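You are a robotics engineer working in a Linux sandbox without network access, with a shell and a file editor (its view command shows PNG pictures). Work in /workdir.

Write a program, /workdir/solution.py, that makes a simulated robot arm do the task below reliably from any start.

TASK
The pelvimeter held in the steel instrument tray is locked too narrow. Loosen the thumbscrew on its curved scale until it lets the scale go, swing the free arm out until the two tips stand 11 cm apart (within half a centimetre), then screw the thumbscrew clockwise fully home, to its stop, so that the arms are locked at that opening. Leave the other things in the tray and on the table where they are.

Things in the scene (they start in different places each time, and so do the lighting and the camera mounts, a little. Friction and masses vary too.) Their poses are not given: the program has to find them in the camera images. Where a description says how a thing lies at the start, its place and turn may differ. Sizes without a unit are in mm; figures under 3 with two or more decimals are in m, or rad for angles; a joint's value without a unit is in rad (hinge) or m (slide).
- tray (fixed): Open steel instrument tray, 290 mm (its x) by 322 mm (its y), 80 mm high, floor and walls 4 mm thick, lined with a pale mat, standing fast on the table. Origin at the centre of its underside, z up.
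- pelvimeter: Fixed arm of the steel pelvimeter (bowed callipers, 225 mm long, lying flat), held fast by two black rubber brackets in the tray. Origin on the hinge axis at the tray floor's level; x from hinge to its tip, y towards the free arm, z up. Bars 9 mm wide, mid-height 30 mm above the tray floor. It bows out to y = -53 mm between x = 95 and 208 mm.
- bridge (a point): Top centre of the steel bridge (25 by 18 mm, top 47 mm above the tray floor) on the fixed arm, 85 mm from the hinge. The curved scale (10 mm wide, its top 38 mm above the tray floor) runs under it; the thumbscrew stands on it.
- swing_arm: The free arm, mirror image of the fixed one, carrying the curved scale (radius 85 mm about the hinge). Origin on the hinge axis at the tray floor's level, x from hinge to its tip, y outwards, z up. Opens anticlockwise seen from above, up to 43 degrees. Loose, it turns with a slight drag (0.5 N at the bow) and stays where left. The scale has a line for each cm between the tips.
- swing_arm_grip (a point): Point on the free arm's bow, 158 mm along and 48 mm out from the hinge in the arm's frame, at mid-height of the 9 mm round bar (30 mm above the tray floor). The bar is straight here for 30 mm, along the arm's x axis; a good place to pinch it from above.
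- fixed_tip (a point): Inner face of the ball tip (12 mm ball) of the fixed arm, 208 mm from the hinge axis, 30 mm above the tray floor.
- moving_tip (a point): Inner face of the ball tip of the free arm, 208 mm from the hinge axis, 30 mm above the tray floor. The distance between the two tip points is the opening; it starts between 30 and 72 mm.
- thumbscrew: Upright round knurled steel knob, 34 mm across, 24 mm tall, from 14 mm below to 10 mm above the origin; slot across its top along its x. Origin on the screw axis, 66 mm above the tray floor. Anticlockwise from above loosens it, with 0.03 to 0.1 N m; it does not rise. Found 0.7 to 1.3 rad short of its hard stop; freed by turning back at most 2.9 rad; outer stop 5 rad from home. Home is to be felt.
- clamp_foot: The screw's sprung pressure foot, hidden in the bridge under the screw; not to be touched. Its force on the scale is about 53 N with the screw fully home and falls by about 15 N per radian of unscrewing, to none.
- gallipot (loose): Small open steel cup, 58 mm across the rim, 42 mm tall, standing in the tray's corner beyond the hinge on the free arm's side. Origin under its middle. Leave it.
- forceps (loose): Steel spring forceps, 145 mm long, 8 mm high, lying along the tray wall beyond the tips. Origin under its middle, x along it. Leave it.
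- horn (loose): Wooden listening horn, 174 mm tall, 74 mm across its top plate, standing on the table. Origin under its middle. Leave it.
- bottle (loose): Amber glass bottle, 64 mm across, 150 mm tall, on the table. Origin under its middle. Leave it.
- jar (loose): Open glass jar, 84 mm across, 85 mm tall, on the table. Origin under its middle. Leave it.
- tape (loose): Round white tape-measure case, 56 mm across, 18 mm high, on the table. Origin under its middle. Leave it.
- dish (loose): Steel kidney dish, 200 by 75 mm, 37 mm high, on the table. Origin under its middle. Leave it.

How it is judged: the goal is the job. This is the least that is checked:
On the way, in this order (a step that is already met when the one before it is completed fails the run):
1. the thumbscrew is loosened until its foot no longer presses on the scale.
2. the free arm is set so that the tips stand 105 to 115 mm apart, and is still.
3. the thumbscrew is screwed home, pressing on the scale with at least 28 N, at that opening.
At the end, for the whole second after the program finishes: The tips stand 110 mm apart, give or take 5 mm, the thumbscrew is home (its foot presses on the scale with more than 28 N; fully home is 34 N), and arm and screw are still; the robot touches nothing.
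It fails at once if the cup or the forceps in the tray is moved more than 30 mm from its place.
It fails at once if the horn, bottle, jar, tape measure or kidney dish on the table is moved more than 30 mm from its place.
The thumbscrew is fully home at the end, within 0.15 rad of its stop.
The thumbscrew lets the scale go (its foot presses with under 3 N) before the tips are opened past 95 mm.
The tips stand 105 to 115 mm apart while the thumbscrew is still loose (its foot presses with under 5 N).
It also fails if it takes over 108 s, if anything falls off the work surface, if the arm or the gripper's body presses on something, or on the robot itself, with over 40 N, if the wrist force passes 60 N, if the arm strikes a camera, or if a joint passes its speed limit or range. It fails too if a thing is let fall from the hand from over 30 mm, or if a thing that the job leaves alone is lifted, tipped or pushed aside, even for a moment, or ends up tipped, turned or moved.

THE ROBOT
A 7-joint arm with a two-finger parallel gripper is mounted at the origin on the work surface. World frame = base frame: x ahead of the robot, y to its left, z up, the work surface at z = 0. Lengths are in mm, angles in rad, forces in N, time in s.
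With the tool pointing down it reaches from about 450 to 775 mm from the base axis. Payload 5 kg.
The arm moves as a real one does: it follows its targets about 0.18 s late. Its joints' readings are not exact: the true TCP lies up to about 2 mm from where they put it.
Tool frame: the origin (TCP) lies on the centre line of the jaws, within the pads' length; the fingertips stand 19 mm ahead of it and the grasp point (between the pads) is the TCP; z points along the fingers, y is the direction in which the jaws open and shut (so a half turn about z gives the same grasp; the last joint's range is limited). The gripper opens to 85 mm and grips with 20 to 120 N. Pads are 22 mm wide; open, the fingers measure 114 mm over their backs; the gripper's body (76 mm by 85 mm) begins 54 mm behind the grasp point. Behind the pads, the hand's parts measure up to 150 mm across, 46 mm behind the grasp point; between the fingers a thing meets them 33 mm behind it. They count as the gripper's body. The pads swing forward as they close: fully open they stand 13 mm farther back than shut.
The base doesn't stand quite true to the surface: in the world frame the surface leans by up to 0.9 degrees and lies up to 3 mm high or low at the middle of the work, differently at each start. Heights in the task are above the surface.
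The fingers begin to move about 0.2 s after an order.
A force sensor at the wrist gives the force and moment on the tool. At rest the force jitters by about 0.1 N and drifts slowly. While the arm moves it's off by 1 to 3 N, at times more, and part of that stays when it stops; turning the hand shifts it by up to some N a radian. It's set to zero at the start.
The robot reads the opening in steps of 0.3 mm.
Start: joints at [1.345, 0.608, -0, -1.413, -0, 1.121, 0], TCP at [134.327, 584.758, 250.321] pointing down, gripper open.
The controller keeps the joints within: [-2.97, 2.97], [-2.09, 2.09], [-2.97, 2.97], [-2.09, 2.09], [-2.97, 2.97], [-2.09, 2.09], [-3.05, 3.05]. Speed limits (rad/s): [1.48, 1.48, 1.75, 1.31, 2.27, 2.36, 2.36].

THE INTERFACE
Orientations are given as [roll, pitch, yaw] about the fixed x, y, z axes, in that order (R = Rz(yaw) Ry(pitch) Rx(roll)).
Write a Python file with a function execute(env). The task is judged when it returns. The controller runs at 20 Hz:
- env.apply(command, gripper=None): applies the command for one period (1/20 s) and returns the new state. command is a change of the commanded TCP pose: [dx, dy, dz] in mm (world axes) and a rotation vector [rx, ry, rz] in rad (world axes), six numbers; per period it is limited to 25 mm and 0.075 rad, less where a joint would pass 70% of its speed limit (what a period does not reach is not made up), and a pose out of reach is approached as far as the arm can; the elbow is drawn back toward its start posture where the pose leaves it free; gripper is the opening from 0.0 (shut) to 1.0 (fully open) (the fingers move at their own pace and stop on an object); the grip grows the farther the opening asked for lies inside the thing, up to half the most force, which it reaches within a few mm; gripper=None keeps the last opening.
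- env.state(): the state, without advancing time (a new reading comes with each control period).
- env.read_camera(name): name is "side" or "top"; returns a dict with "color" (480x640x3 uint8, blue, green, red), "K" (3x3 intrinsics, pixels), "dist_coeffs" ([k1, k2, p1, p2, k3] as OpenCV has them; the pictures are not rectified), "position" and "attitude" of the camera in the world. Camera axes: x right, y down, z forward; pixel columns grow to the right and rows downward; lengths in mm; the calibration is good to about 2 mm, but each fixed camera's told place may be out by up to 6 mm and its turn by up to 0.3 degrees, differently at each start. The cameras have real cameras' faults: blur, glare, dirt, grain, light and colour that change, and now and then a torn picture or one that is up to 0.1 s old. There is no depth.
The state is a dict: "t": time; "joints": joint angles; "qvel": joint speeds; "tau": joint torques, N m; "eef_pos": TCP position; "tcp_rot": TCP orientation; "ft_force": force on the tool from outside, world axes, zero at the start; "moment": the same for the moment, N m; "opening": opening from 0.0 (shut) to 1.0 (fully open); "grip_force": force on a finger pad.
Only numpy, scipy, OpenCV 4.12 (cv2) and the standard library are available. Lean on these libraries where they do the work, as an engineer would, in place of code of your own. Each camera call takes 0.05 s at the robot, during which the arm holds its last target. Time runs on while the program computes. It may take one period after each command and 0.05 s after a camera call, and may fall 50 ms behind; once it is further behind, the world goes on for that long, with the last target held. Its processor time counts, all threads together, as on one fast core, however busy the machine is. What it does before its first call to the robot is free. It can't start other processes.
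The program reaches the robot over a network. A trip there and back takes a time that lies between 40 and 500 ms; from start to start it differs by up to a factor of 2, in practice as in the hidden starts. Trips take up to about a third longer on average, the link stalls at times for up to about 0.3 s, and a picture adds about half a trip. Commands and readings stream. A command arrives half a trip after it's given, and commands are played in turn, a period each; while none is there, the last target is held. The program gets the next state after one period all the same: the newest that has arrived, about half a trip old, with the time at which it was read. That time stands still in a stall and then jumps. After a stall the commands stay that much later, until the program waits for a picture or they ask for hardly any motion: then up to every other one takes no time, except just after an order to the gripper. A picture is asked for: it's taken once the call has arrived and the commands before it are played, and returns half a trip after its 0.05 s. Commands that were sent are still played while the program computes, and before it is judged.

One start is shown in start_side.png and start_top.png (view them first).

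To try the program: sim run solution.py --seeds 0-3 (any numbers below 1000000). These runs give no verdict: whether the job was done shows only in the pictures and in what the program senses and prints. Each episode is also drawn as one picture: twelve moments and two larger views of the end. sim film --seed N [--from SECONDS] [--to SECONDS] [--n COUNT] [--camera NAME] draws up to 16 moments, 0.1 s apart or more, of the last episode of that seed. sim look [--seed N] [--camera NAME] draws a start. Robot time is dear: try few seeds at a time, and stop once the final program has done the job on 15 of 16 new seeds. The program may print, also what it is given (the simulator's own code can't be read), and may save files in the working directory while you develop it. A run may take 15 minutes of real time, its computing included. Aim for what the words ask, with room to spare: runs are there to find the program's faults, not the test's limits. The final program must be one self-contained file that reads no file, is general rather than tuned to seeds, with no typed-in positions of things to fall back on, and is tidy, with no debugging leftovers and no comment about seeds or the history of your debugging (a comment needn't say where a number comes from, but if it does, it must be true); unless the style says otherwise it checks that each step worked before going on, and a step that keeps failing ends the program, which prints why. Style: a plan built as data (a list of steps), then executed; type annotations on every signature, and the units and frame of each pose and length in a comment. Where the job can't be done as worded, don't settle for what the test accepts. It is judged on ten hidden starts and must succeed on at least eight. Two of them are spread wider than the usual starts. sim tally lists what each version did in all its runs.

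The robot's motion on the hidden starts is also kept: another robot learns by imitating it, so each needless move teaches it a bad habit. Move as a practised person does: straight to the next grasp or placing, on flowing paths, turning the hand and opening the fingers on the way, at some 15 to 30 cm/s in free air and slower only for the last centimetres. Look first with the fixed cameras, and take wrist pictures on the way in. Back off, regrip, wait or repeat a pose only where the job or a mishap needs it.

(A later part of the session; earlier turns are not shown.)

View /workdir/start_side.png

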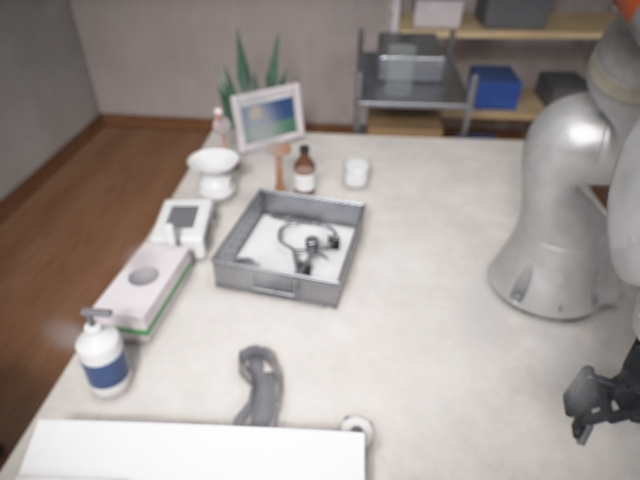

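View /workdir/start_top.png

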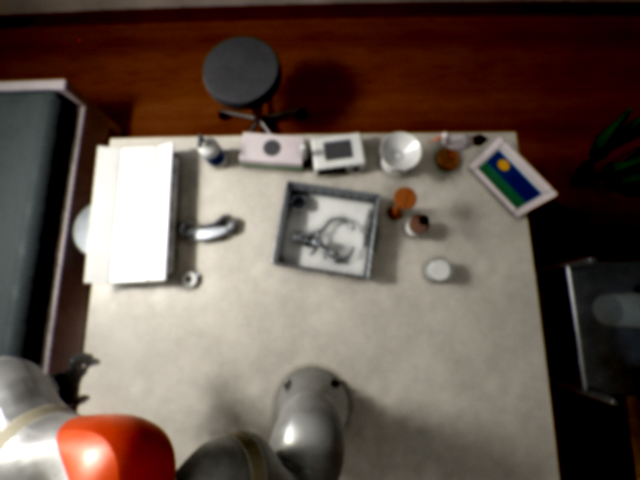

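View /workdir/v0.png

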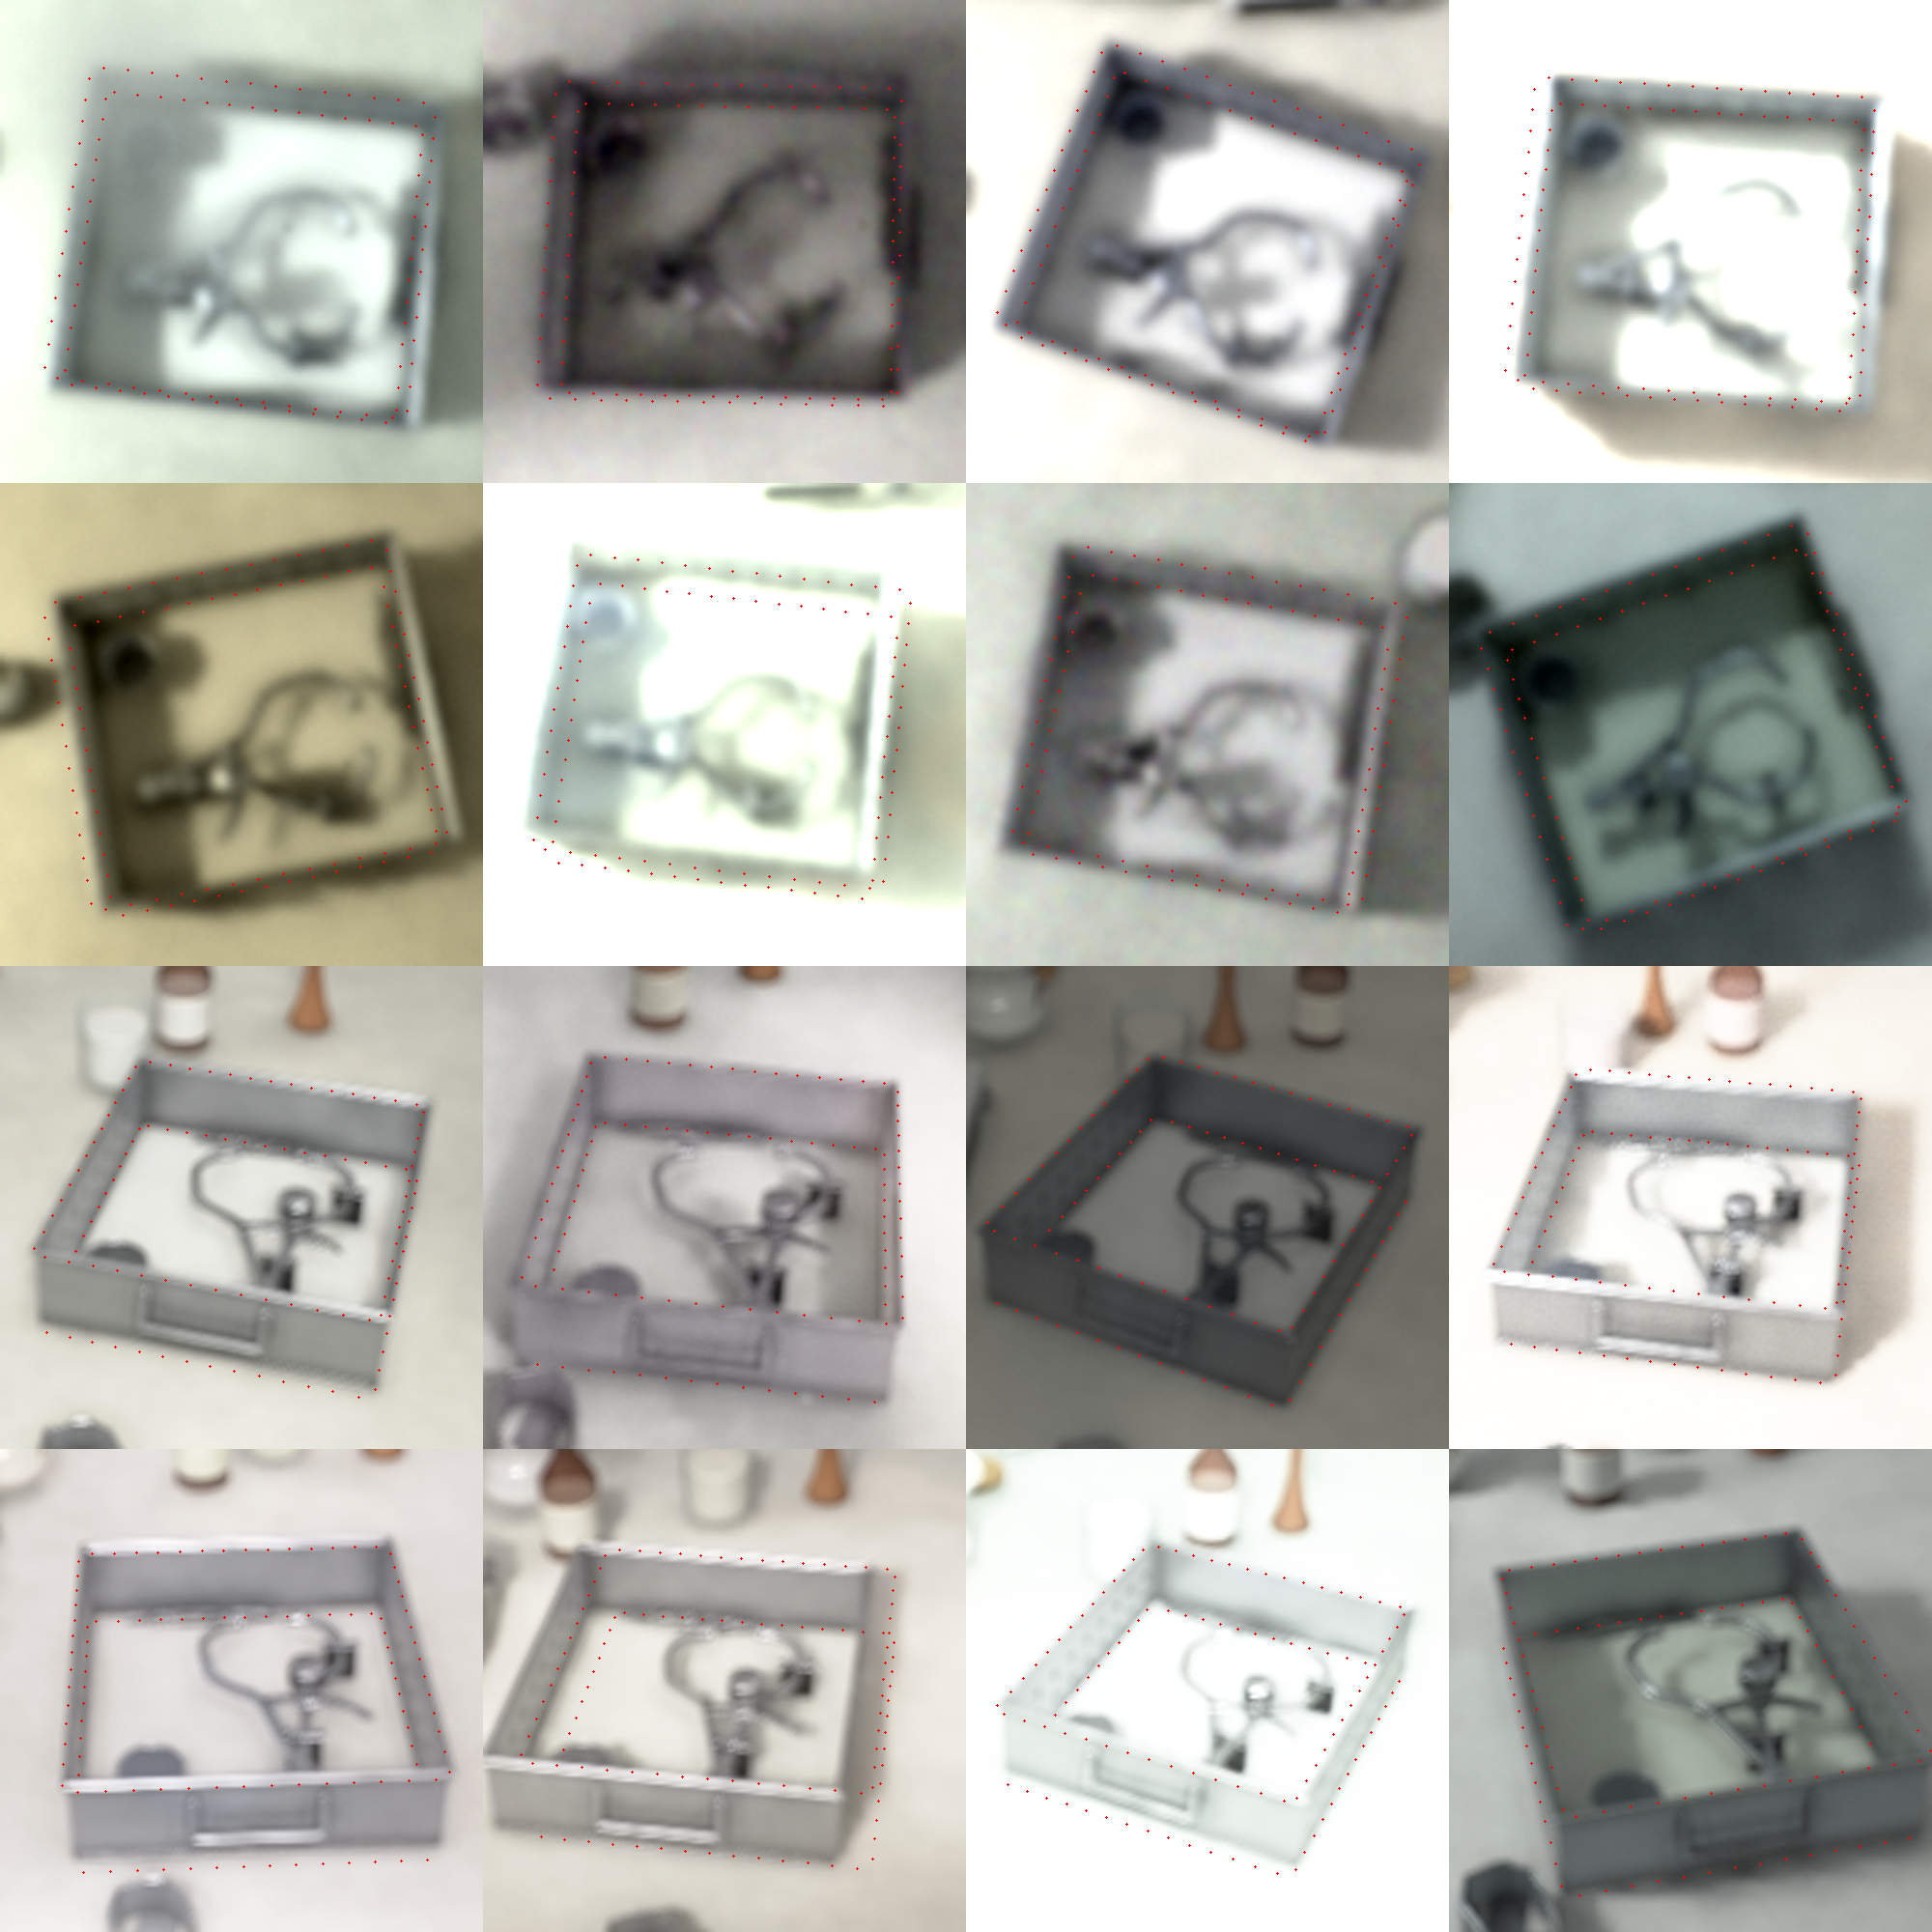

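```bash
cd /workdir; cat > vis.py <<'E'
from __future__ import annotations
from dataclasses import dataclass
from typing import Any
import cv2
import numpy as np
from scipy.spatial.transform import Rotation
Array = np.ndarray
cv2.setNumThreads(1)
G=dict(hx=-105.,hy=-40.,kx=84.5,ky=-9.,rimw=6.,rimz=79.,rimo=-2.,floor=4.,mat=4.,b1x=35.,b1y=-4.,b2x=158.,b2y=-48.,bl=24.,bw=24.,bh=30.,sa=0.8,so=0.1,bar=8.,blur=1.2,blurt=1.5)
TRAY_HALF=np.array([161.,145.]); TRAY_HEIGHT=80.
ARM=np.array([(0,0),(95,12),(106,20),(119,35),(131,44),(143,48),(173,48),(187,42),(200,29),(208,6)],float)
SUPER=3
def turned(p,a):
    c,s=np.cos(a),np.sin(a); return np.asarray(p)@np.array([[c,s],[-s,c]])
def at_height(p,z):
    p=np.asarray(p,float); return np.concatenate([p,np.full(p.shape[:-1]+(1,),z)],-1)
class View:
    def __init__(s,shot):
        s.K=shot['K'];s.dist=np.asarray(shot['dist_coeffs'],float);s.eye=np.asarray(shot['position'],float)
        s.R=Rotation.from_euler('xyz',shot['attitude']).as_matrix()
        s.grey=np.log(cv2.cvtColor(shot['color'],cv2.COLOR_BGR2GRAY).astype(np.float32)+30)
        g=slopes(cv2.GaussianBlur(s.grey,(0,0),0.7))
        e=cv2.GaussianBlur((g**2).sum(-1),(0,0),3)
        s.edges=g/np.sqrt(e+0.01**2)[...,None]
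        s.blur=G['blurt'] if shot['name']=='top' else G['blur']
    def project(s,P):
        q=(P-s.eye)@s.R; x=q[...,:2]/q[...,2:]; r2=(x**2).sum(-1,keepdims=True)
        return x*(1+s.dist[0]*r2+s.dist[1]*r2**2)*np.diag(s.K)[:2]+s.K[:2,2]
def slopes(im): return np.stack([cv2.Sobel(im,-1,1,0,scale=1/8),cv2.Sobel(im,-1,0,1,scale=1/8)],-1)
SQ=np.array([(1,-1),(1,1),(-1,1),(-1,-1)],float)
def prism(o,z0,z1): return np.vstack([at_height(o,z0),at_height(o,z1)])
def disc(c,r): return c+r*turned1(np.arange(12)*np.pi/6)
def turned1(a): return np.stack([np.cos(a),np.sin(a)],-1)
def rod(a,b,z,w):
    d=(b-a)/np.linalg.norm(b-a); n=np.array([-d[1],d[0]]); an=np.arange(8)*np.pi/4
    ring=np.c_[np.outer(np.cos(an),n),np.sin(an)]*w/2
    return np.vstack([ring+[*a,z],ring+[*b,z]])
def solids(eye,th):
    H=np.array([G['hx'],G['hy']]); fl=G['floor']
    inner=SQ*(TRAY_HALF-4); outer=SQ*TRAY_HALF; rim=SQ*(TRAY_HALF+G['rimo'])
    S=[[at_height(outer,0)]]; near=[]
    for i in range(4):
        j=[i,(i+1)%4]; n=SQ[j].mean(0)
        if eye[:2]@n>np.abs(n)@TRAY_HALF: near.append([prism(outer[j],0,80),prism(inner[j],G['mat'],80)])
        else: S.append([prism(inner[j],G['mat'],80),prism(outer[j],79,80)])
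    S.append([prism(H+[G[b+'x'],G[b+'y']]+SQ*[G['bl']/2,G['bw']/2],fl,fl+G['bh']) for b in('b1','b2')])
    for line in (ARM*[1,-1],turned(ARM,th)):
        R=[rod(a,b,fl+30,G['bar']) for a,b in zip(H+line[:-1],H+line[1:])]
        S+=[R[:1],R[1:4],R[4:7],R[7:]]
    a=turned1(th+G['so']-np.linspace(0,G['sa']+G['so'],7))
    S.append([at_height(H+np.vstack([80*a[i:i+2],90*a[i:i+2]]),fl+37) for i in range(6)])
    K=H+[G['kx'],G['ky']]
    S+=[[prism(disc(K,17),fl+52,fl+76),prism(K+SQ*[12.5,9],fl+30,fl+47)],[at_height(disc(K,13),fl+76)]]
    return S+near+[[rod(rim[i],rim[(i+1)%4],G['rimz'],G['rimw'])] for i in range(4)]
def place(pose,P):
    R=Rotation.from_euler('zxy',[pose[2],*pose[4:6]]).as_matrix()
    return P@R.T+[pose[0],pose[1],0]
def window(v,pose,m=8):
    uv=v.project(place(pose,prism(SQ*TRAY_HALF,0,80)))
    return np.r_[np.floor(uv.min(0))-m,np.ceil(uv.max(0))+m].astype(int)
def labels(v,pose,box,S):
    im=np.zeros(((box[3]-box[1])*SUPER,(box[2]-box[0])*SUPER),np.uint8)
    pcs=[(i+1,p) for i,s in enumerate(S) for p in s]
    uv=np.int32((((v.project(place(pose,np.vstack([p for _,p in pcs])))-box[:2]+.5)*SUPER)-.5)*16)
    for (i,_),q in zip(pcs,np.split(uv,np.cumsum([len(p) for _,p in pcs]))):
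        cv2.fillConvexPoly(im,cv2.convexHull(q),i,shift=4)
    return im
def seen(v,im):
    h,w=im.shape
    return slopes(cv2.GaussianBlur(cv2.resize(im,(w//SUPER,h//SUPER),interpolation=cv2.INTER_AREA).astype(np.float32),(0,0),v.blur))
def eye_in(v,pose): return np.r_[turned(v.eye[:2]-pose[:2],-pose[2]),v.eye[2]]
def bases(v,pose,box,eye):
    S=solids(eye,pose[3]); L=labels(v,pose,box,S)
    return np.array([seen(v,cv2.compare(L,i+1,cv2.CMP_EQ)) for i in range(len(S))])/255
def crop(v,box):
    return v.edges[box[1]:box[3],box[0]:box[2]]
def gram(B): B=B.reshape(len(B),-1); return B@B.T+0.3*np.eye(len(B),dtype=np.float32)
def slide(v,pose,r=9):
    box=window(v,pose); B=bases(v,pose,box,eye_in(v,pose)); E=crop(v,box+[-r,-r,r,r])
    C=np.array([cv2.matchTemplate(E,b,cv2.TM_CCORR).ravel() for b in B])
    s=(C*np.linalg.solve(gram(B),C)).sum(0); j=s.argmax(); d=np.array([j%(2*r+1),j//(2*r+1)])-r
    c=np.r_[pose[:2],40]; J=v.project(c+np.eye(3)[:2])-v.project(c)
    p=pose.copy();p[:2]+=np.linalg.solve(J.T,d); return p,s[j]
def explained(v,pose,box=None):
    if box is None: box=window(v,pose)
    B=bases(v,pose,box,eye_in(v,pose));E=crop(v,box); c=B.reshape(len(B),-1)@E.ravel()
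    return c@np.linalg.solve(gram(B),c)
STEP=np.array([1.5,1.5,.01,.01,.02,.02]); PRI=np.array([0,0,0,0,1,1])*1/0.008**2*4
def polish(v,pose,n=6):
    box=window(v,pose);E=crop(v,box).ravel();eye=eye_in(v,pose);pose=pose.copy()
    for it in range(n):
        B=bases(v,pose,box,eye);A=B.reshape(len(B),-1);Gm=gram(B);k=np.linalg.solve(Gm,A@E);m=k@A;lut=np.zeros(256,np.float32);lut[1:len(k)+1]=k
        S=solids(eye,pose[3])
        def pic(p): return seen(v,cv2.LUT(labels(v,p,box,S if p[3]==pose[3] else solids(eye,p[3])),lut)).ravel()
        J=np.array([(pic(pose+d)-pic(pose-d))/2 for d in np.diag(STEP)])
        J-=np.linalg.solve(Gm,A@J.T).T@A
        d=np.linalg.solve(J@J.T+np.diag(PRI*STEP**2+0.1),J@(E-m)-PRI*STEP*pose)
        pose+=d*STEP
        if abs(d).max()<.1:break
    return pose,(m@E)/(E@E),it
def best_angle(v,pose):
    ths=np.radians(np.arange(7.5,21.1,1.5)); box=window(v,pose)
    return ths,np.array([explained(v,np.r_[pose[:3],t,pose[4:]],box) for t in ths])
E
cat > t1.py <<'E'
import pickle,time,sys
from vis import *
import tray0
def run(k):
    d=pickle.load(open(f'data/g{k}.pkl','rb'))[:2]
    b=tray0.coarse(tray0.load(k)); t=time.process_time()
    V=[View(c) for c in d]
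    cand=[b[0],[x for x in b if abs(x[3]-b[0][3])>10][0]]
    H=[[slide(v,np.array([x,y,np.radians(a)+f,.25,0,0])) for v in V] for _,x,y,a in cand for f in(-np.pi/2,np.pi/2)]
    sc=[[round(s) for _,s in h] for h in H]; h=H[np.argmax(np.sum(sc,1))];t1=time.process_time()-t
    P=[polish(v,p,3)[0] for v,(p,_) in zip(V,h)]
    A=[best_angle(v,p) for v,p in zip(V,P)]; th=A[0][0][(A[0][1]+A[1][1]).argmax()]
    for p in P:p[3]=th
    Q=[polish(v,p) for v,p in zip(V,P)];P=[q[0] for q in Q]
    print(k,sc,np.round((P[0]-P[1])[:4]*[1,1,57.3,57.3],2),np.round(np.degrees([a[0][a[1].argmax()] for a in A]+[P[1][3],*P[1][4:]]),1),[(round(float(q[1]),2),q[2]) for q in Q],round(t1,2),round(time.process_time()-t,2),flush=True)
    return P
if __name__=='__main__':
    from multiprocessing import Pool
    T=Pool(4).map(run,range(32)); pickle.dump(T,open('poses.pkl','wb')); T=np.array(T); D=(T[:,0]-T[:,1])[:,:4]*[1,1,57.3,57.3];print(D.mean(0),D.std(0))
E
export OPENBLAS_NUM_THREADS=1; python3 t1.py | sort -n
```

```text
0 [[2294, 4718], [2034, 3997], [1412, 1783], [1395, 1759]] [  5.55 -14.83  -0.04  -0.6 ] [18.  18.  18.   1.   0.4] [(0.27, 3), (0.49, 1)] 2.49 4.12
[ -7.21608933 -12.56152057   0.14302733   0.29689023] [8.34021225 9.25652694 0.57108332 2.31058093]
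1 [[2483, 4185], [2192, 3708], [1181, 1955], [1199, 1595]] [-9.32  0.43 -0.96  2.15] [15.   7.5 12.4 -0.5  0.1] [(0.27, 5), (0.29, 3)] 2.72 4.95
2 [[1803, 4146], [1611, 3338], [1211, 1802], [1169, 1849]] [-12.22 -18.8    0.13   2.58] [16.5 15.  14.9  1.4 -1. ] [(0.17, 5), (0.36, 2)] 2.92 5.33
3 [[2583, 4648], [2316, 4125], [1880, 2102], [1839, 2206]] [-2.300e+00 -1.301e+01  1.500e-01  1.000e-02] [ 9.   9.   9.  -0.1 -0.9] [(0.32, 0), (0.43, 0)] 2.2 3.37
4 [[2221, 5492], [1943, 4347], [1234, 2271], [1200, 2328]] [ -7.7  -21.06  -0.12  -0.82] [15.  15.  14.9  0.2  0.2] [(0.22, 5), (0.31, 0)] 3.4 5.66
5 [[1980, 3055], [1662, 2652], [1350, 2229], [1402, 2218]] [-12.94 -17.31   0.41  -1.36] [18.  10.5 10.3  1.  -0. ] [(0.2, 5), (0.26, 2)] 2.76 5.0
6 [[1947, 2651], [1881, 2292], [1469, 1802], [1431, 1689]] [-11.68 -14.49  -0.37  -3.42] [16.5 19.5 19.6  0.2 -1.4] [(0.23, 5), (0.21, 3)] 2.4 4.23
7 [[2013, 5800], [1800, 4916], [1297, 2422], [1225, 2417]] [-12.25 -13.7    0.15   1.76] [13.5 12.  11.9  0.7 -0.7] [(0.19, 5), (0.42, 1)] 3.18 5.53
8 [[2585, 5102], [2403, 4440], [1153, 1662], [1190, 1519]] [ 2.99 -2.48 -0.26  0.57] [19.5 18.  18.3 -0.2  0.2] [(0.35, 5), (0.5, 2)] 2.26 3.87
9 [[2251, 3346], [1959, 2917], [1553, 1828], [1561, 1846]] [ -5.91 -30.83  -0.66   0.31] [21.  16.5 16.5  1.   1. ] [(0.3, 3), (0.37, 0)] 2.22 3.59
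10 [[2029, 5568], [1788, 4375], [1332, 1680], [1337, 1821]] [  0.37 -22.66  -0.17  -1.19] [13.5 15.  14.3  1.   0.2] [(0.24, 5), (0.45, 3)] 2.6 4.71
11 [[1709, 2954], [1500, 2879], [1027, 1877], [1071, 1894]] [-17.72 -21.36   0.68   7.72] [ 9.  15.  10.2 -0.   0.3] [(0.28, 5), (0.36, 5)] 2.38 4.35
12 [[2219, 3667], [1973, 3226], [1398, 2410], [1349, 2438]] [-17.16 -11.96  -0.24  -2.24] [18.  13.5 14.2 -0.   0.4] [(0.22, 5), (0.25, 2)] 2.63 4.68
13 [[2302, 3718], [2064, 3446], [1326, 1693], [1342, 1730]] [ -3.77 -12.53   1.07   0.18] [10.5 10.5 10.2  0.3  1.4] [(0.27, 1), (0.3, 2)] 2.54 4.34
14 [[1992, 3647], [1686, 3153], [1369, 1956], [1517, 1997]] [-13.68   3.94   0.96   2.77] [18.  15.  15.5  0.5 -0.1] [(0.22, 5), (0.4, 1)] 2.31 3.97
15 [[2525, 3809], [2321, 3278], [1787, 1991], [1747, 1898]] [ -8.6  -19.29   0.41   3.22] [10.5 16.5 15.8  1.4  0.8] [(0.27, 5), (0.31, 1)] 2.42 4.17
16 [[2234, 3111], [2054, 2636], [1208, 1060], [1204, 1052]] [-20.97  -8.61   0.62  -1.24] [21.  16.5 16.   0.2  1.2] [(0.24, 5), (0.33, 2)] 2.47 4.17
17 [[2295, 4186], [2071, 3545], [1537, 1803], [1484, 1897]] [-4.12 13.53  0.61 -2.54] [ 9.  12.  11.6  0.7  0.1] [(0.3, 2), (0.38, 2)] 2.54 4.22
18 [[1976, 3492], [1709, 3040], [1245, 1918], [1310, 1834]] [ -8.52 -19.4   -0.08  -1.07] [19.5 19.5 20.   1.   0.1] [(0.3, 5), (0.39, 2)] 2.27 3.9
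19 [[1730, 4998], [1448, 4244], [1114, 2147], [1074, 2120]] [-15.47  -3.51   0.59   3.58] [15.  12.  11.4  0.6 -0.6] [(0.16, 5), (0.39, 3)] 2.77 5.2
20 [[2158, 4615], [1888, 3661], [1145, 1635], [1131, 1784]] [-11.35 -11.46  -0.32   0.31] [13.5 13.5 12.9 -0.3 -0.8] [(0.23, 2), (0.46, 2)] 2.5 4.43
21 [[2265, 6005], [1919, 5028], [1414, 2316], [1373, 2371]] [  6.84 -11.54  -0.1    1.12] [16.5 15.  15.4  0.3  0.4] [(0.22, 5), (0.36, 1)] 3.01 5.59
22 [[2122, 2351], [1913, 1801], [1682, 1390], [1595, 1252]] [-11.71  -4.53   0.24   2.07] [15.  13.5 13.1  0.2  0.4] [(0.23, 5), (0.22, 1)] 2.33 3.82
23 [[1979, 5201], [1662, 4331], [1302, 1919], [1311, 2019]] [  4.95 -23.04  -0.81  -2.02] [13.5 16.5 16.   0.1 -0.5] [(0.2, 5), (0.42, 2)] 2.73 4.97
24 [[2116, 4876], [1827, 3831], [1214, 1659], [1185, 1704]] [-3.98 -7.01 -0.12 -2.97] [12.  15.  14.7  1.  -1.1] [(0.21, 5), (0.44, 2)] 2.76 4.88
25 [[2262, 3543], [1861, 3159], [1387, 1543], [1299, 1623]] [-12.72 -10.39   1.16  -2.32] [13.5  9.   9.1 -0.   1. ] [(0.25, 3), (0.34, 1)] 2.42 4.02
26 [[2338, 3312], [2150, 2897], [1460, 1684], [1417, 1566]] [-14.84 -21.58   0.08   2.11] [19.5 18.  17.9  0.2  0.2] [(0.31, 5), (0.37, 1)] 2.3 4.01
27 [[1782, 4720], [1712, 4031], [1234, 1898], [1234, 1942]] [  2.11 -17.03   0.65   2.17] [21.  19.5 19.8  0.8 -0. ] [(0.19, 3), (0.31, 1)] 2.97 5.25
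28 [[2030, 4271], [1971, 3747], [1206, 2049], [1197, 2041]] [ -0.53 -14.37   1.2   -0.17] [9.  9.  9.4 0.4 0.3] [(0.19, 5), (0.29, 4)] 3.0 5.87
29 [[2495, 5733], [2216, 5187], [1872, 2041], [1895, 1977]] [  1.08 -24.65   0.16  -0.07] [ 9.   9.   9.6 -0.1  0.3] [(0.28, 3), (0.53, 1)] 2.49 4.2
30 [[2531, 3530], [2238, 3073], [1434, 1462], [1436, 1393]] [-24.28 -10.17   0.57  -2.03] [16.5 18.  18.4 -0.   0.5] [(0.27, 3), (0.31, 3)] 2.31 4.02
31 [[2629, 3136], [2396, 2688], [1554, 1244], [1483, 1324]] [ 8.94  1.7  -0.99  0.93] [16.5 15.  15.4  0.5 -0.8] [(0.32, 4), (0.47, 1)] 2.5 4.3
```

```bash
cd /workdir; cat > ov3.py <<'E'
import pickle
from vis import *
T=pickle.load(open('poses.pkl','rb'))
rows=[]
for i in (0,1):
  r=[]
  for k in (0,6,10,18,29,11,30,9):
    c=pickle.load(open(f'data/g{k}.pkl','rb'))[i]; v=View(c);p=T[k][i];u,vv=v.project(np.array([p[0],p[1],40])).astype(int); w=(62,84)[i]; s=250/w
    im=cv2.resize(c['color'][vv-w:vv+w,u-w:u+w],(500,500),interpolation=cv2.INTER_CUBIC)
    L=cv2.resize(labels(v,p,np.array([u-w,vv-w,u+w,vv+w]),solids(eye_in(v,p),p[3])),(500,500),interpolation=0)
    e=(L!=np.roll(L,1,0))|(L!=np.roll(L,1,1)); im[e]=im[e]*.6+np.array([0,0,100])
    r.append(im)
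  rows+=[np.hstack(r[:4]),np.hstack(r[4:])]
cv2.imwrite('v0.png',np.vstack(rows))
E
python3 ov3.py
```

View /workdir/v0.png

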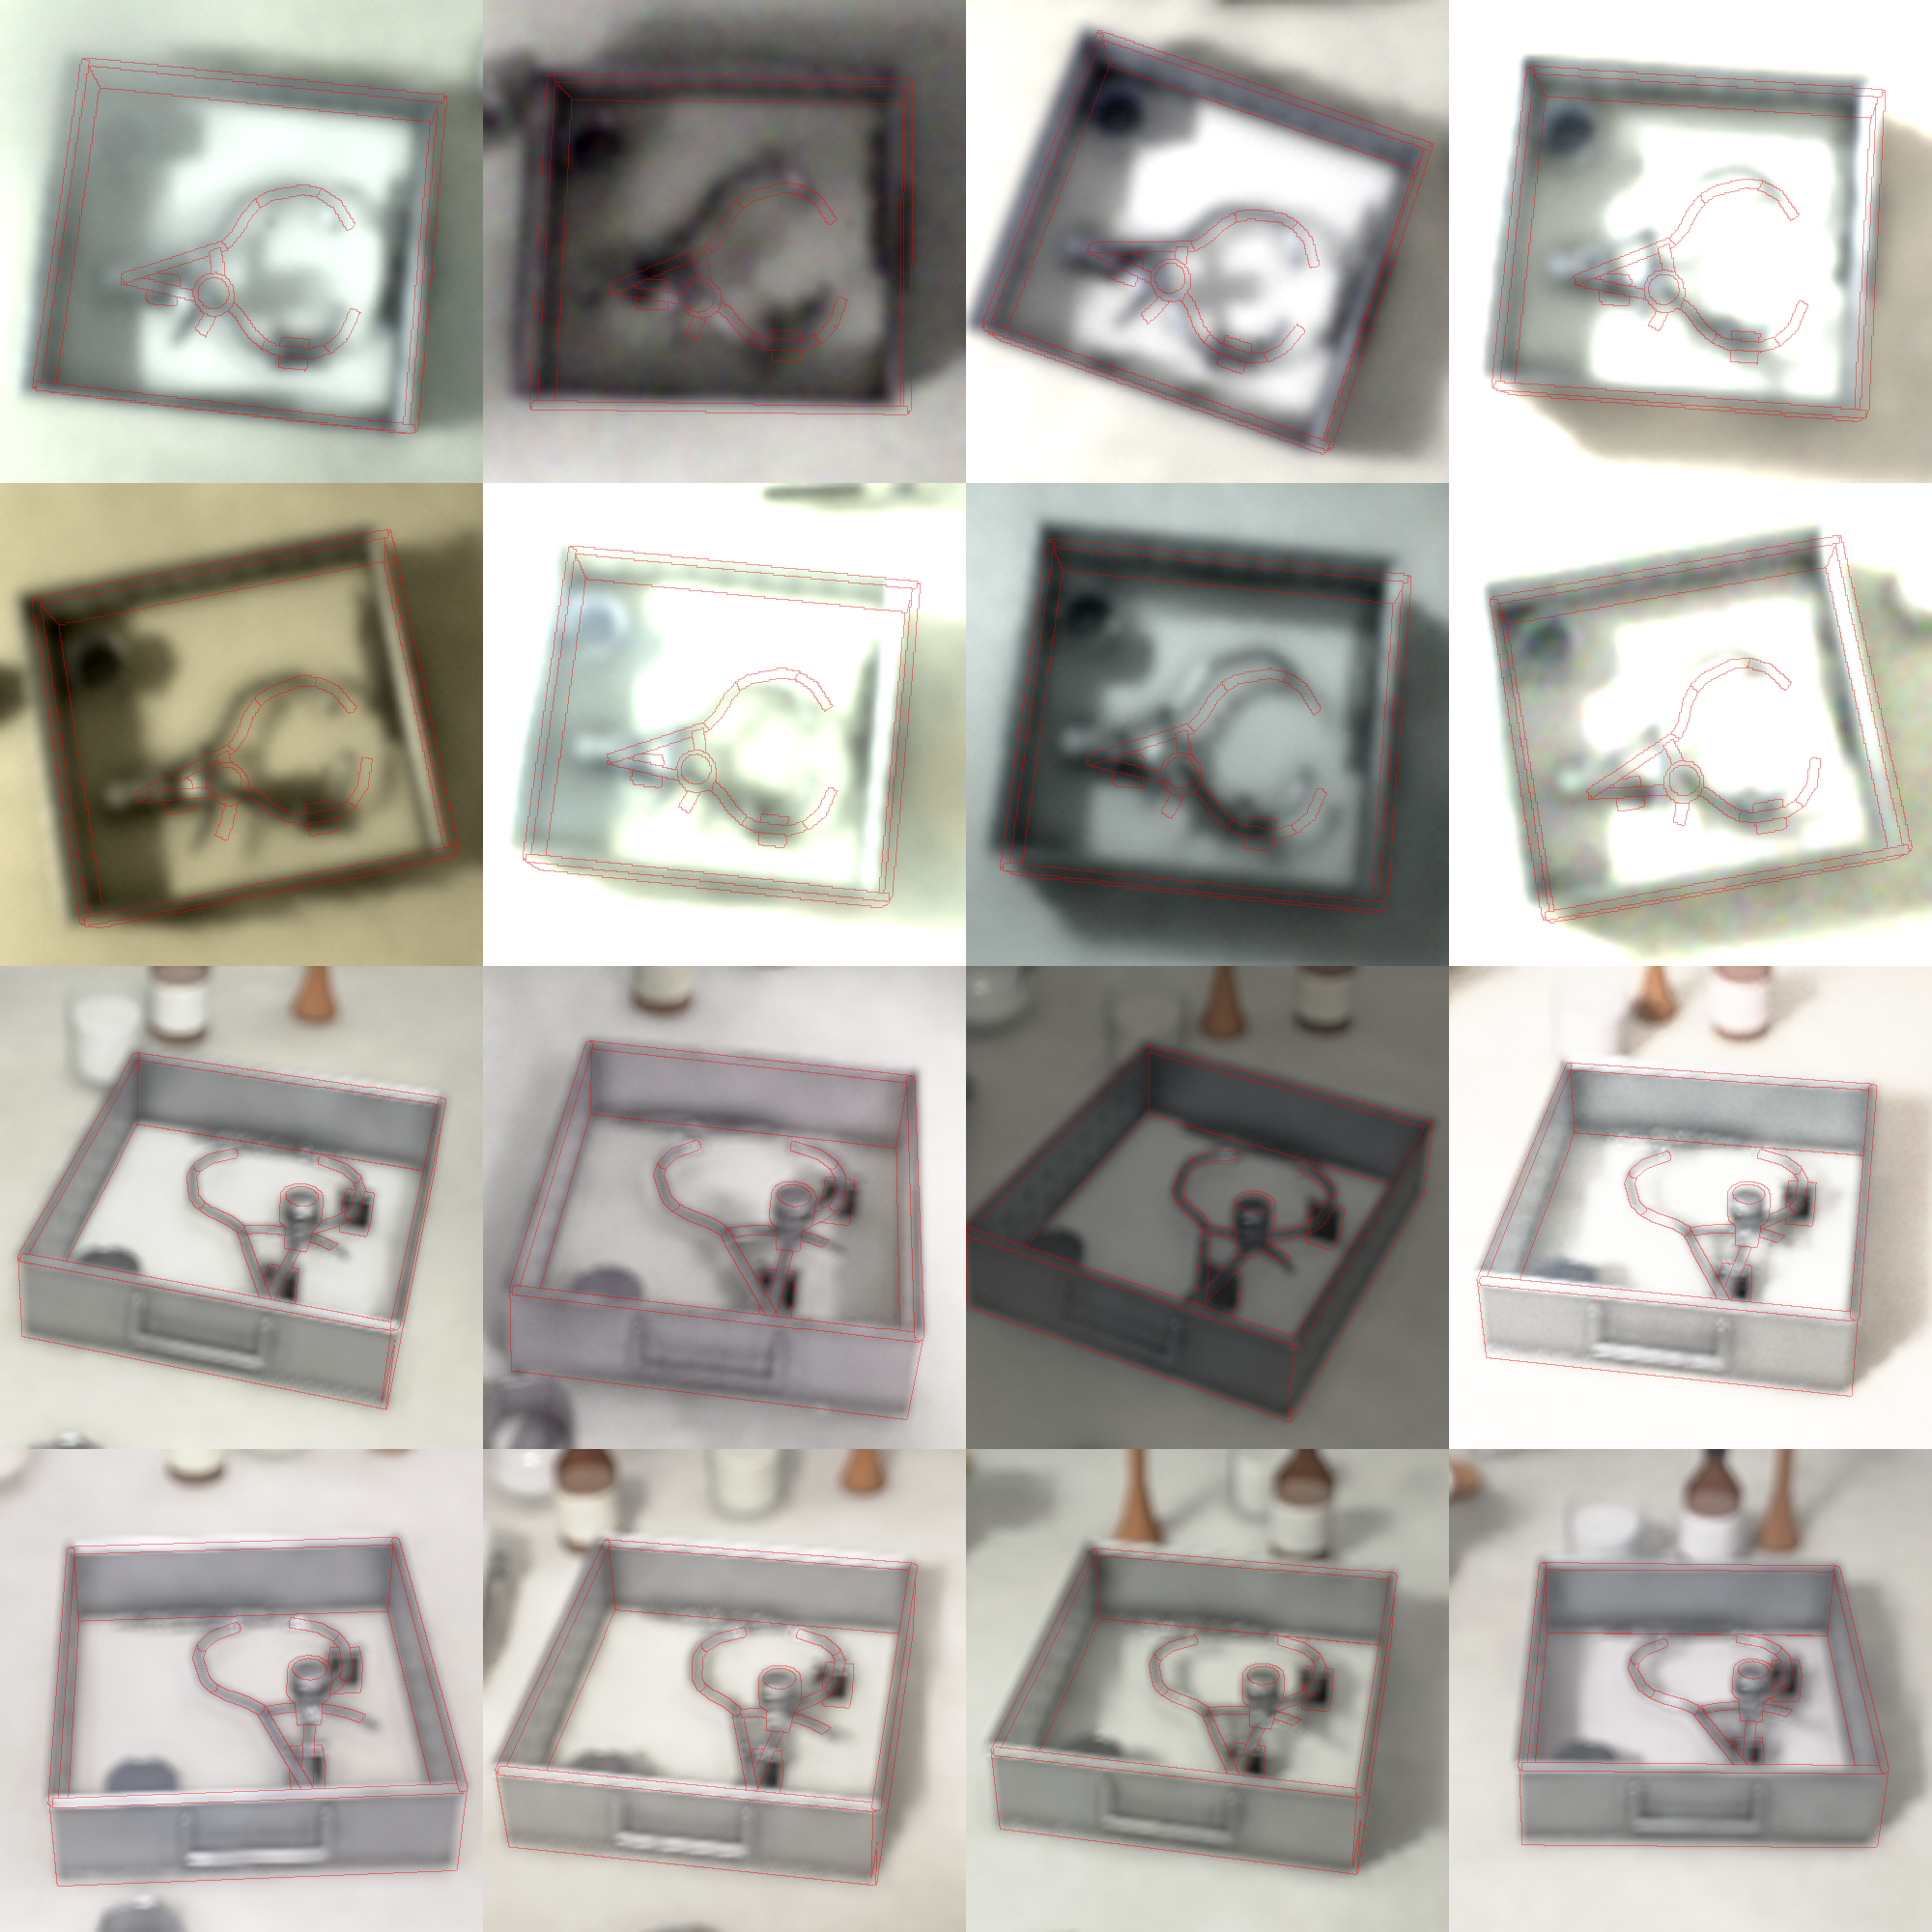

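```bash
cd /workdir; python3 - <<'E'
s=open('vis.py').read()
# shades
s=s.replace("    return S+near+[[rod(rim[i],rim[(i+1)%4],G['rimz'],G['rimw'])] for i in range(4)]",
"""    nw=4-len(near)
    sh=[G['s_mat']]+[-1]*nw+[G['s_br']]+[G['s_bar']]*9+[G['s_knob'],G['s_top']]+[-1]*len(near)+[G['s_rim']]*4
    return SL(S+near+[[rod(rim[i],rim[(i+1)%4],G['rimz'],G['rimw'])] for i in range(4)],sh)
class SL(list):
    def __init__(s,l,sh): super().__init__(l); s.sh=np.array(sh,np.float32)""")
s=s.replace("blurt=1.5)","blurt=2.0,s_mat=0.,s_br=-2.,s_bar=-1.,s_knob=-1.2,s_top=-.8,s_rim=-1.,lam=3.)")
s=s.replace("    return np.array([seen(v,cv2.compare(L,i+1,cv2.CMP_EQ)) for i in range(len(S))])/255",
"    B=np.array([seen(v,cv2.compare(L,i+1,cv2.CMP_EQ)) for i in range(len(S))])/255\n    return np.concatenate([B,np.tensordot(S.sh,B,1)[None]*10])")
s=s.replace("+0.3*np.eye","+G['lam']*np.eye")
s=s.replace("lut[1:len(k)+1]=k\n        S=solids(eye,pose[3])","S=solids(eye,pose[3]);lut[1:len(k)]=k[:-1]+k[-1]*10*S.sh")
s+='''
def typical(v,pose,box):
    S=solids(eye_in(v,pose),pose[3]);lut=np.zeros(256,np.float32);lut[1:len(S)+1]=S.sh
    return seen(v,cv2.LUT(labels(v,pose,box,S),lut))
def slide(v,pose,r=9):
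    box=window(v,pose); b=typical(v,pose,box); E=crop(v,box+[-r,-r,r,r])
    s=cv2.matchTemplate(E,b,cv2.TM_CCOEFF_NORMED).ravel(); j=s.argmax(); d=np.array([j%(2*r+1),j//(2*r+1)])-r
    c=np.r_[pose[:2],40]; J=v.project(c+np.eye(3)[:2])-v.project(c)
    p=pose.copy();p[:2]+=np.linalg.solve(J.T,d); return p,s[j]*1000
def best_angle(v,pose):
    ths=np.radians(np.arange(7.5,21.1,1.5)); box=window(v,pose);E=crop(v,box)
    return ths,np.array([(typical(v,np.r_[pose[:3],t,pose[4:]],box)*E).sum() for t in ths])
import json,os
if os.path.exists('G.json'): G.update(json.load(open('G.json')))
'''
open('vis.py','w').write(s)
E
cat > tune.py <<'E'
import pickle,json,vis
from vis import *
from multiprocessing import Pool
T=pickle.load(open('poses.pkl','rb'))
D=[pickle.load(open(f'data/g{k}.pkl','rb'))[:2] for k in range(32)];V=[[View(c) for c in d] for d in D]
def ev(a):
    g,k,cams=a; G.update(g); V[k][0].blur=G['blurt'];V[k][1].blur=G['blur']
    return sum(explained(V[k][i],T[k][i]) for i in cams)
P=Pool(4)
st=dict(hx=1.5,hy=1,kx=1.5,ky=1,rimw=1,rimz=1,rimo=1,mat=1,b1x=3,b1y=1.5,b2x=3,b2y=1.5,bl=3,bw=2,bh=3,sa=.05,so=.04,bar=1,blur=.15,blurt=.3,s_mat=.15,s_br=.4,s_bar=.2,s_knob=.2,s_top=.3,s_rim=.2)
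f=lambda g,c:np.mean(P.map(ev,[(g,k,c) for k in range(32)]))
for n,d in st.items():
    c=[0] if n=='blurt' else [0,1] if n[:2]=='s_' else [1]
    y=[f({**G,n:G[n]+d*j},c) for j in(-1,0,1)];a=y[0]+y[2]-2*y[1]
    G[n]=round(G[n]+d*float(np.clip((y[0]-y[2])/(2*a),-1.5,1.5) if a<0 else np.argmax(y)-1),2)
print(G,f(G,[0]),f(G,[1]));json.dump(G,open('G.json','w'))
E
export OPENBLAS_NUM_THREADS=1; for i in 1 2 3; do python3 t1.py |tail -1; python3 tune.py; done;python3 t1.py | sort -n
```

```text
[ -5.0789483  -14.20852632  -0.03232677   0.92734636] [9.69836677 9.21106537 0.62738862 2.56559936]
{'hx': -105.57, 'hy': -39.84, 'kx': 82.25, 'ky': -10.19, 'rimw': 7.5, 'rimz': 79.39, 'rimo': -0.5, 'floor': 4.0, 'mat': 2.5, 'b1x': 34.7, 'b1y': -3.12, 'b2x': 160.0, 'b2y': -46.53, 'bl': 19.5, 'bw': 26.42, 'bh': 29.65, 'sa': 0.85, 'so': 0.13, 'bar': 9.5, 'blur': 1.42, 'blurt': 2.45, 's_mat': -0.22, 's_br': -1.43, 's_bar': -1.06, 's_knob': -1.13, 's_top': -1.06, 's_rim': -1.02, 'lam': 3.0} 2716.932 5096.168
[ -4.9160983  -14.97206984  -0.1345893    1.28887914] [9.8889018  9.39346716 0.60626087 2.89150338]
{'hx': -105.27, 'hy': -39.65, 'kx': 80.36, 'ky': -10.45, 'rimw': 7.25, 'rimz': 79.26, 'rimo': 0.09, 'floor': 4.0, 'mat': 1.0, 'b1x': 39.2, 'b1y': -2.65, 'b2x': 159.22, 'b2y': -46.46, 'bl': 15.0, 'bw': 27.14, 'bh': 29.88, 'sa': 0.9, 'so': 0.19, 'bar': 9.64, 'blur': 1.65, 'blurt': 2.9, 's_mat': -0.24, 's_br': -1.62, 's_bar': -1.08, 's_knob': -1.12, 's_top': -1.01, 's_rim': -1.14, 'lam': 3.0} 2874.2227 5148.3975
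[ -5.04667446 -15.54262922  -0.16308099   1.4476032 ] [10.08183775  9.13372283  0.58024537  2.84583336]
{'hx': -105.29, 'hy': -39.62, 'kx': 80.05, 'ky': -10.48, 'rimw': 7.08, 'rimz': 79.17, 'rimo': 0.11, 'floor': 4.0, 'mat': -0.15, 'b1x': 39.88, 'b1y': -2.62, 'b2x': 158.51, 'b2y': -46.57, 'bl': 10.5, 'bw': 27.63, 'bh': 31.25, 'sa': 0.98, 'so': 0.19, 'bar': 9.39, 'blur': 1.74, 'blurt': 3.35, 's_mat': -0.21, 's_br': -1.78, 's_bar': -1.13, 's_knob': -1.14, 's_top': -0.98, 's_rim': -1.23, 'lam': 3.0} 2960.6284 5241.876
0 [[547, 597], [500, 490], [306, 270], [272, 277]] [  7.61 -17.91   0.03  -0.16] [18.  18.  18.   1.   0.4] [(0.34, 1), (0.53, 2)] 0.14 0.91
[ -5.55762376 -15.99452072  -0.12461119   1.70607467] [10.23417297  9.03519423  0.62957482  2.76602922]
1 [[534, 526], [497, 445], [245, 169], [276, 167]] [-14.87   0.85  -1.12   8.03] [18.  12.  12.1 -0.1 -0.1] [(0.31, 5), (0.34, 5)] 0.16 1.57
2 [[447, 580], [388, 435], [232, 237], [209, 265]] [ -4.75 -21.26   0.07   1.72] [15.  15.  14.4  1.2 -1.3] [(0.24, 5), (0.42, 5)] 0.15 1.58
3 [[544, 519], [495, 483], [286, 294], [325, 307]] [ -4.51 -15.71  -1.13   2.39] [12.   9.   9.1 -0.  -1.2] [(0.33, 5), (0.48, 3)] 0.13 1.04
4 [[507, 548], [461, 401], [321, 204], [268, 203]] [ -5.43 -20.46  -0.08  -0.12] [15.  15.  14.8  0.3  0.5] [(0.28, 5), (0.36, 2)] 0.16 1.42
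5 [[493, 319], [467, 260], [332, 298], [275, 292]] [-14.29 -17.27  -0.79   2.18] [15.  10.5 10.6  1.3  0.4] [(0.26, 5), (0.26, 5)] 0.16 1.63
6 [[463, 436], [404, 369], [275, 240], [293, 230]] [  5.27 -10.57   0.48   0.3 ] [18.  19.5 19.4  0.1 -0. ] [(0.29, 5), (0.29, 2)] 0.14 1.05
7 [[452, 637], [387, 488], [251, 229], [254, 261]] [-3.600e+00 -1.659e+01  1.000e-02 -6.300e-01] [10.5 12.  11.8  0.6 -0.7] [(0.25, 5), (0.46, 1)] 0.16 1.33
8 [[537, 564], [521, 504], [260, 190], [294, 172]] [  4.58 -12.59  -0.37   0.82] [19.5 18.  18.4 -0.   0.3] [(0.33, 5), (0.54, 5)] 0.14 1.2
9 [[430, 527], [377, 441], [361, 319], [424, 336]] [ -8.75 -32.84  -1.08   6.13] [21.  16.5 16.4  0.9  0.4] [(0.27, 5), (0.39, 5)] 0.13 1.17
10 [[578, 696], [487, 513], [277, 235], [238, 241]] [  2.49 -21.61   0.15  -1.29] [12.  15.  14.1  0.9  0.6] [(0.37, 5), (0.52, 2)] 0.15 1.27
11 [[451, 337], [424, 307], [197, 275], [182, 270]] [-21.28 -25.82  -0.08   0.07] [10.5 13.5  9.5 -0.  -0.1] [(0.25, 5), (0.37, 5)] 0.15 1.3
12 [[507, 413], [475, 323], [358, 198], [285, 216]] [-19.86 -10.16  -0.58   5.16] [19.5 13.5 14.1 -0.1  0.5] [(0.29, 5), (0.28, 3)] 0.15 1.32
13 [[590, 420], [540, 358], [364, 253], [303, 253]] [ -4.78 -18.77   0.79   0.69] [10.5 10.5  9.9 -1.   1.9] [(0.39, 1), (0.3, 3)] 0.14 1.1
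14 [[471, 591], [419, 495], [319, 328], [380, 332]] [-13.43  -5.42   0.4    4.4 ] [19.5 16.5 15.9  0.4 -0.4] [(0.27, 4), (0.42, 4)] 0.14 1.13
15 [[628, 487], [566, 366], [334, 154], [293, 116]] [-11.16 -25.41   0.12   4.22] [19.5 15.  15.5  0.1  1.6] [(0.42, 5), (0.32, 2)] 0.14 1.1
16 [[563, 515], [506, 396], [341, 218], [275, 224]] [-24.16  -9.47   0.06   5.34] [21.  16.5 16.2 -0.1  1. ] [(0.35, 5), (0.36, 2)] 0.14 1.02
17 [[598, 616], [531, 494], [315, 289], [258, 281]] [-3.07  8.71  0.83 -1.47] [ 9.  12.  11.5  0.3  0. ] [(0.43, 5), (0.45, 3)] 0.13 1.09
18 [[551, 485], [502, 397], [392, 293], [346, 304]] [-10.77 -22.95  -0.89   4.87] [21.  19.5 20.4  1.   0.7] [(0.33, 5), (0.41, 5)] 0.13 1.22
19 [[440, 636], [369, 498], [274, 277], [279, 300]] [ -6.4  -13.48   0.03  -0.81] [10.5 12.  11.   0.3 -1. ] [(0.23, 5), (0.45, 3)] 0.16 1.45
20 [[477, 689], [403, 496], [293, 260], [246, 270]] [ -7.4  -13.3    0.13  -0.21] [13.5 13.5 13.  -0.6 -0.8] [(0.27, 5), (0.54, 1)] 0.15 1.11
21 [[596, 621], [504, 455], [232, 230], [217, 250]] [ 10.43 -18.26  -0.75   0.09] [15.  15.  14.8  0.3  0.3] [(0.38, 5), (0.41, 3)] 0.17 1.81
22 [[437, 452], [361, 377], [315, 203], [341, 208]] [ 7.78 -9.53  0.76 -1.87] [10.5 13.5 13.2  0.2  0.9] [(0.3, 5), (0.28, 5)] 0.13 1.18
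23 [[565, 682], [472, 521], [278, 228], [264, 256]] [  2.42 -20.88  -0.1   -0.74] [15.  15.  15.6 -0.4 -0.5] [(0.37, 5), (0.49, 1)] 0.16 1.23
24 [[533, 676], [448, 499], [254, 236], [197, 249]] [-5.39 -6.2  -0.25 -0.95] [13.5 15.  14.6  0.5 -0.8] [(0.32, 5), (0.5, 1)] 0.15 1.18
25 [[471, 443], [427, 397], [377, 259], [320, 254]] [-13.24  -9.8    0.21   4.63] [15.   9.   9.2  0.1  1.2] [(0.27, 5), (0.36, 5)] 0.14 1.26
26 [[571, 408], [539, 332], [265, 205], [324, 199]] [-17.27 -28.4   -0.91   5.63] [21.  16.5 16.9 -1.3  0.3] [(0.38, 5), (0.35, 1)] 0.13 0.94
27 [[338, 532], [290, 435], [291, 212], [251, 227]] [ 15.91 -23.99   1.15  -0.17] [18.  19.5 19.5  0.9  0.2] [(0.19, 5), (0.38, 1)] 0.15 1.27
28 [[375, 486], [340, 392], [274, 209], [287, 225]] [ -1.22 -17.62   0.9   -2.59] [ 9.   9.   9.3 -0.  -0.5] [(0.19, 5), (0.34, 3)] 0.16 1.55
29 [[537, 559], [501, 534], [308, 215], [342, 224]] [ -0.35 -35.05  -0.64   2.96] [12.   9.   8.9 -1.4  0.2] [(0.31, 5), (0.48, 2)] 0.14 1.12
30 [[556, 476], [498, 407], [391, 280], [331, 264]] [-25.89 -11.65  -0.3    5.1 ] [21.  18.  18.6 -0.1  0.3] [(0.34, 5), (0.35, 4)] 0.14 1.17
31 [[510, 534], [457, 401], [381, 226], [336, 244]] [ 7.57 -8.4  -1.06  0.88] [16.5 16.5 15.6  0.3 -1.2] [(0.3, 4), (0.47, 4)] 0.14 1.31
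```

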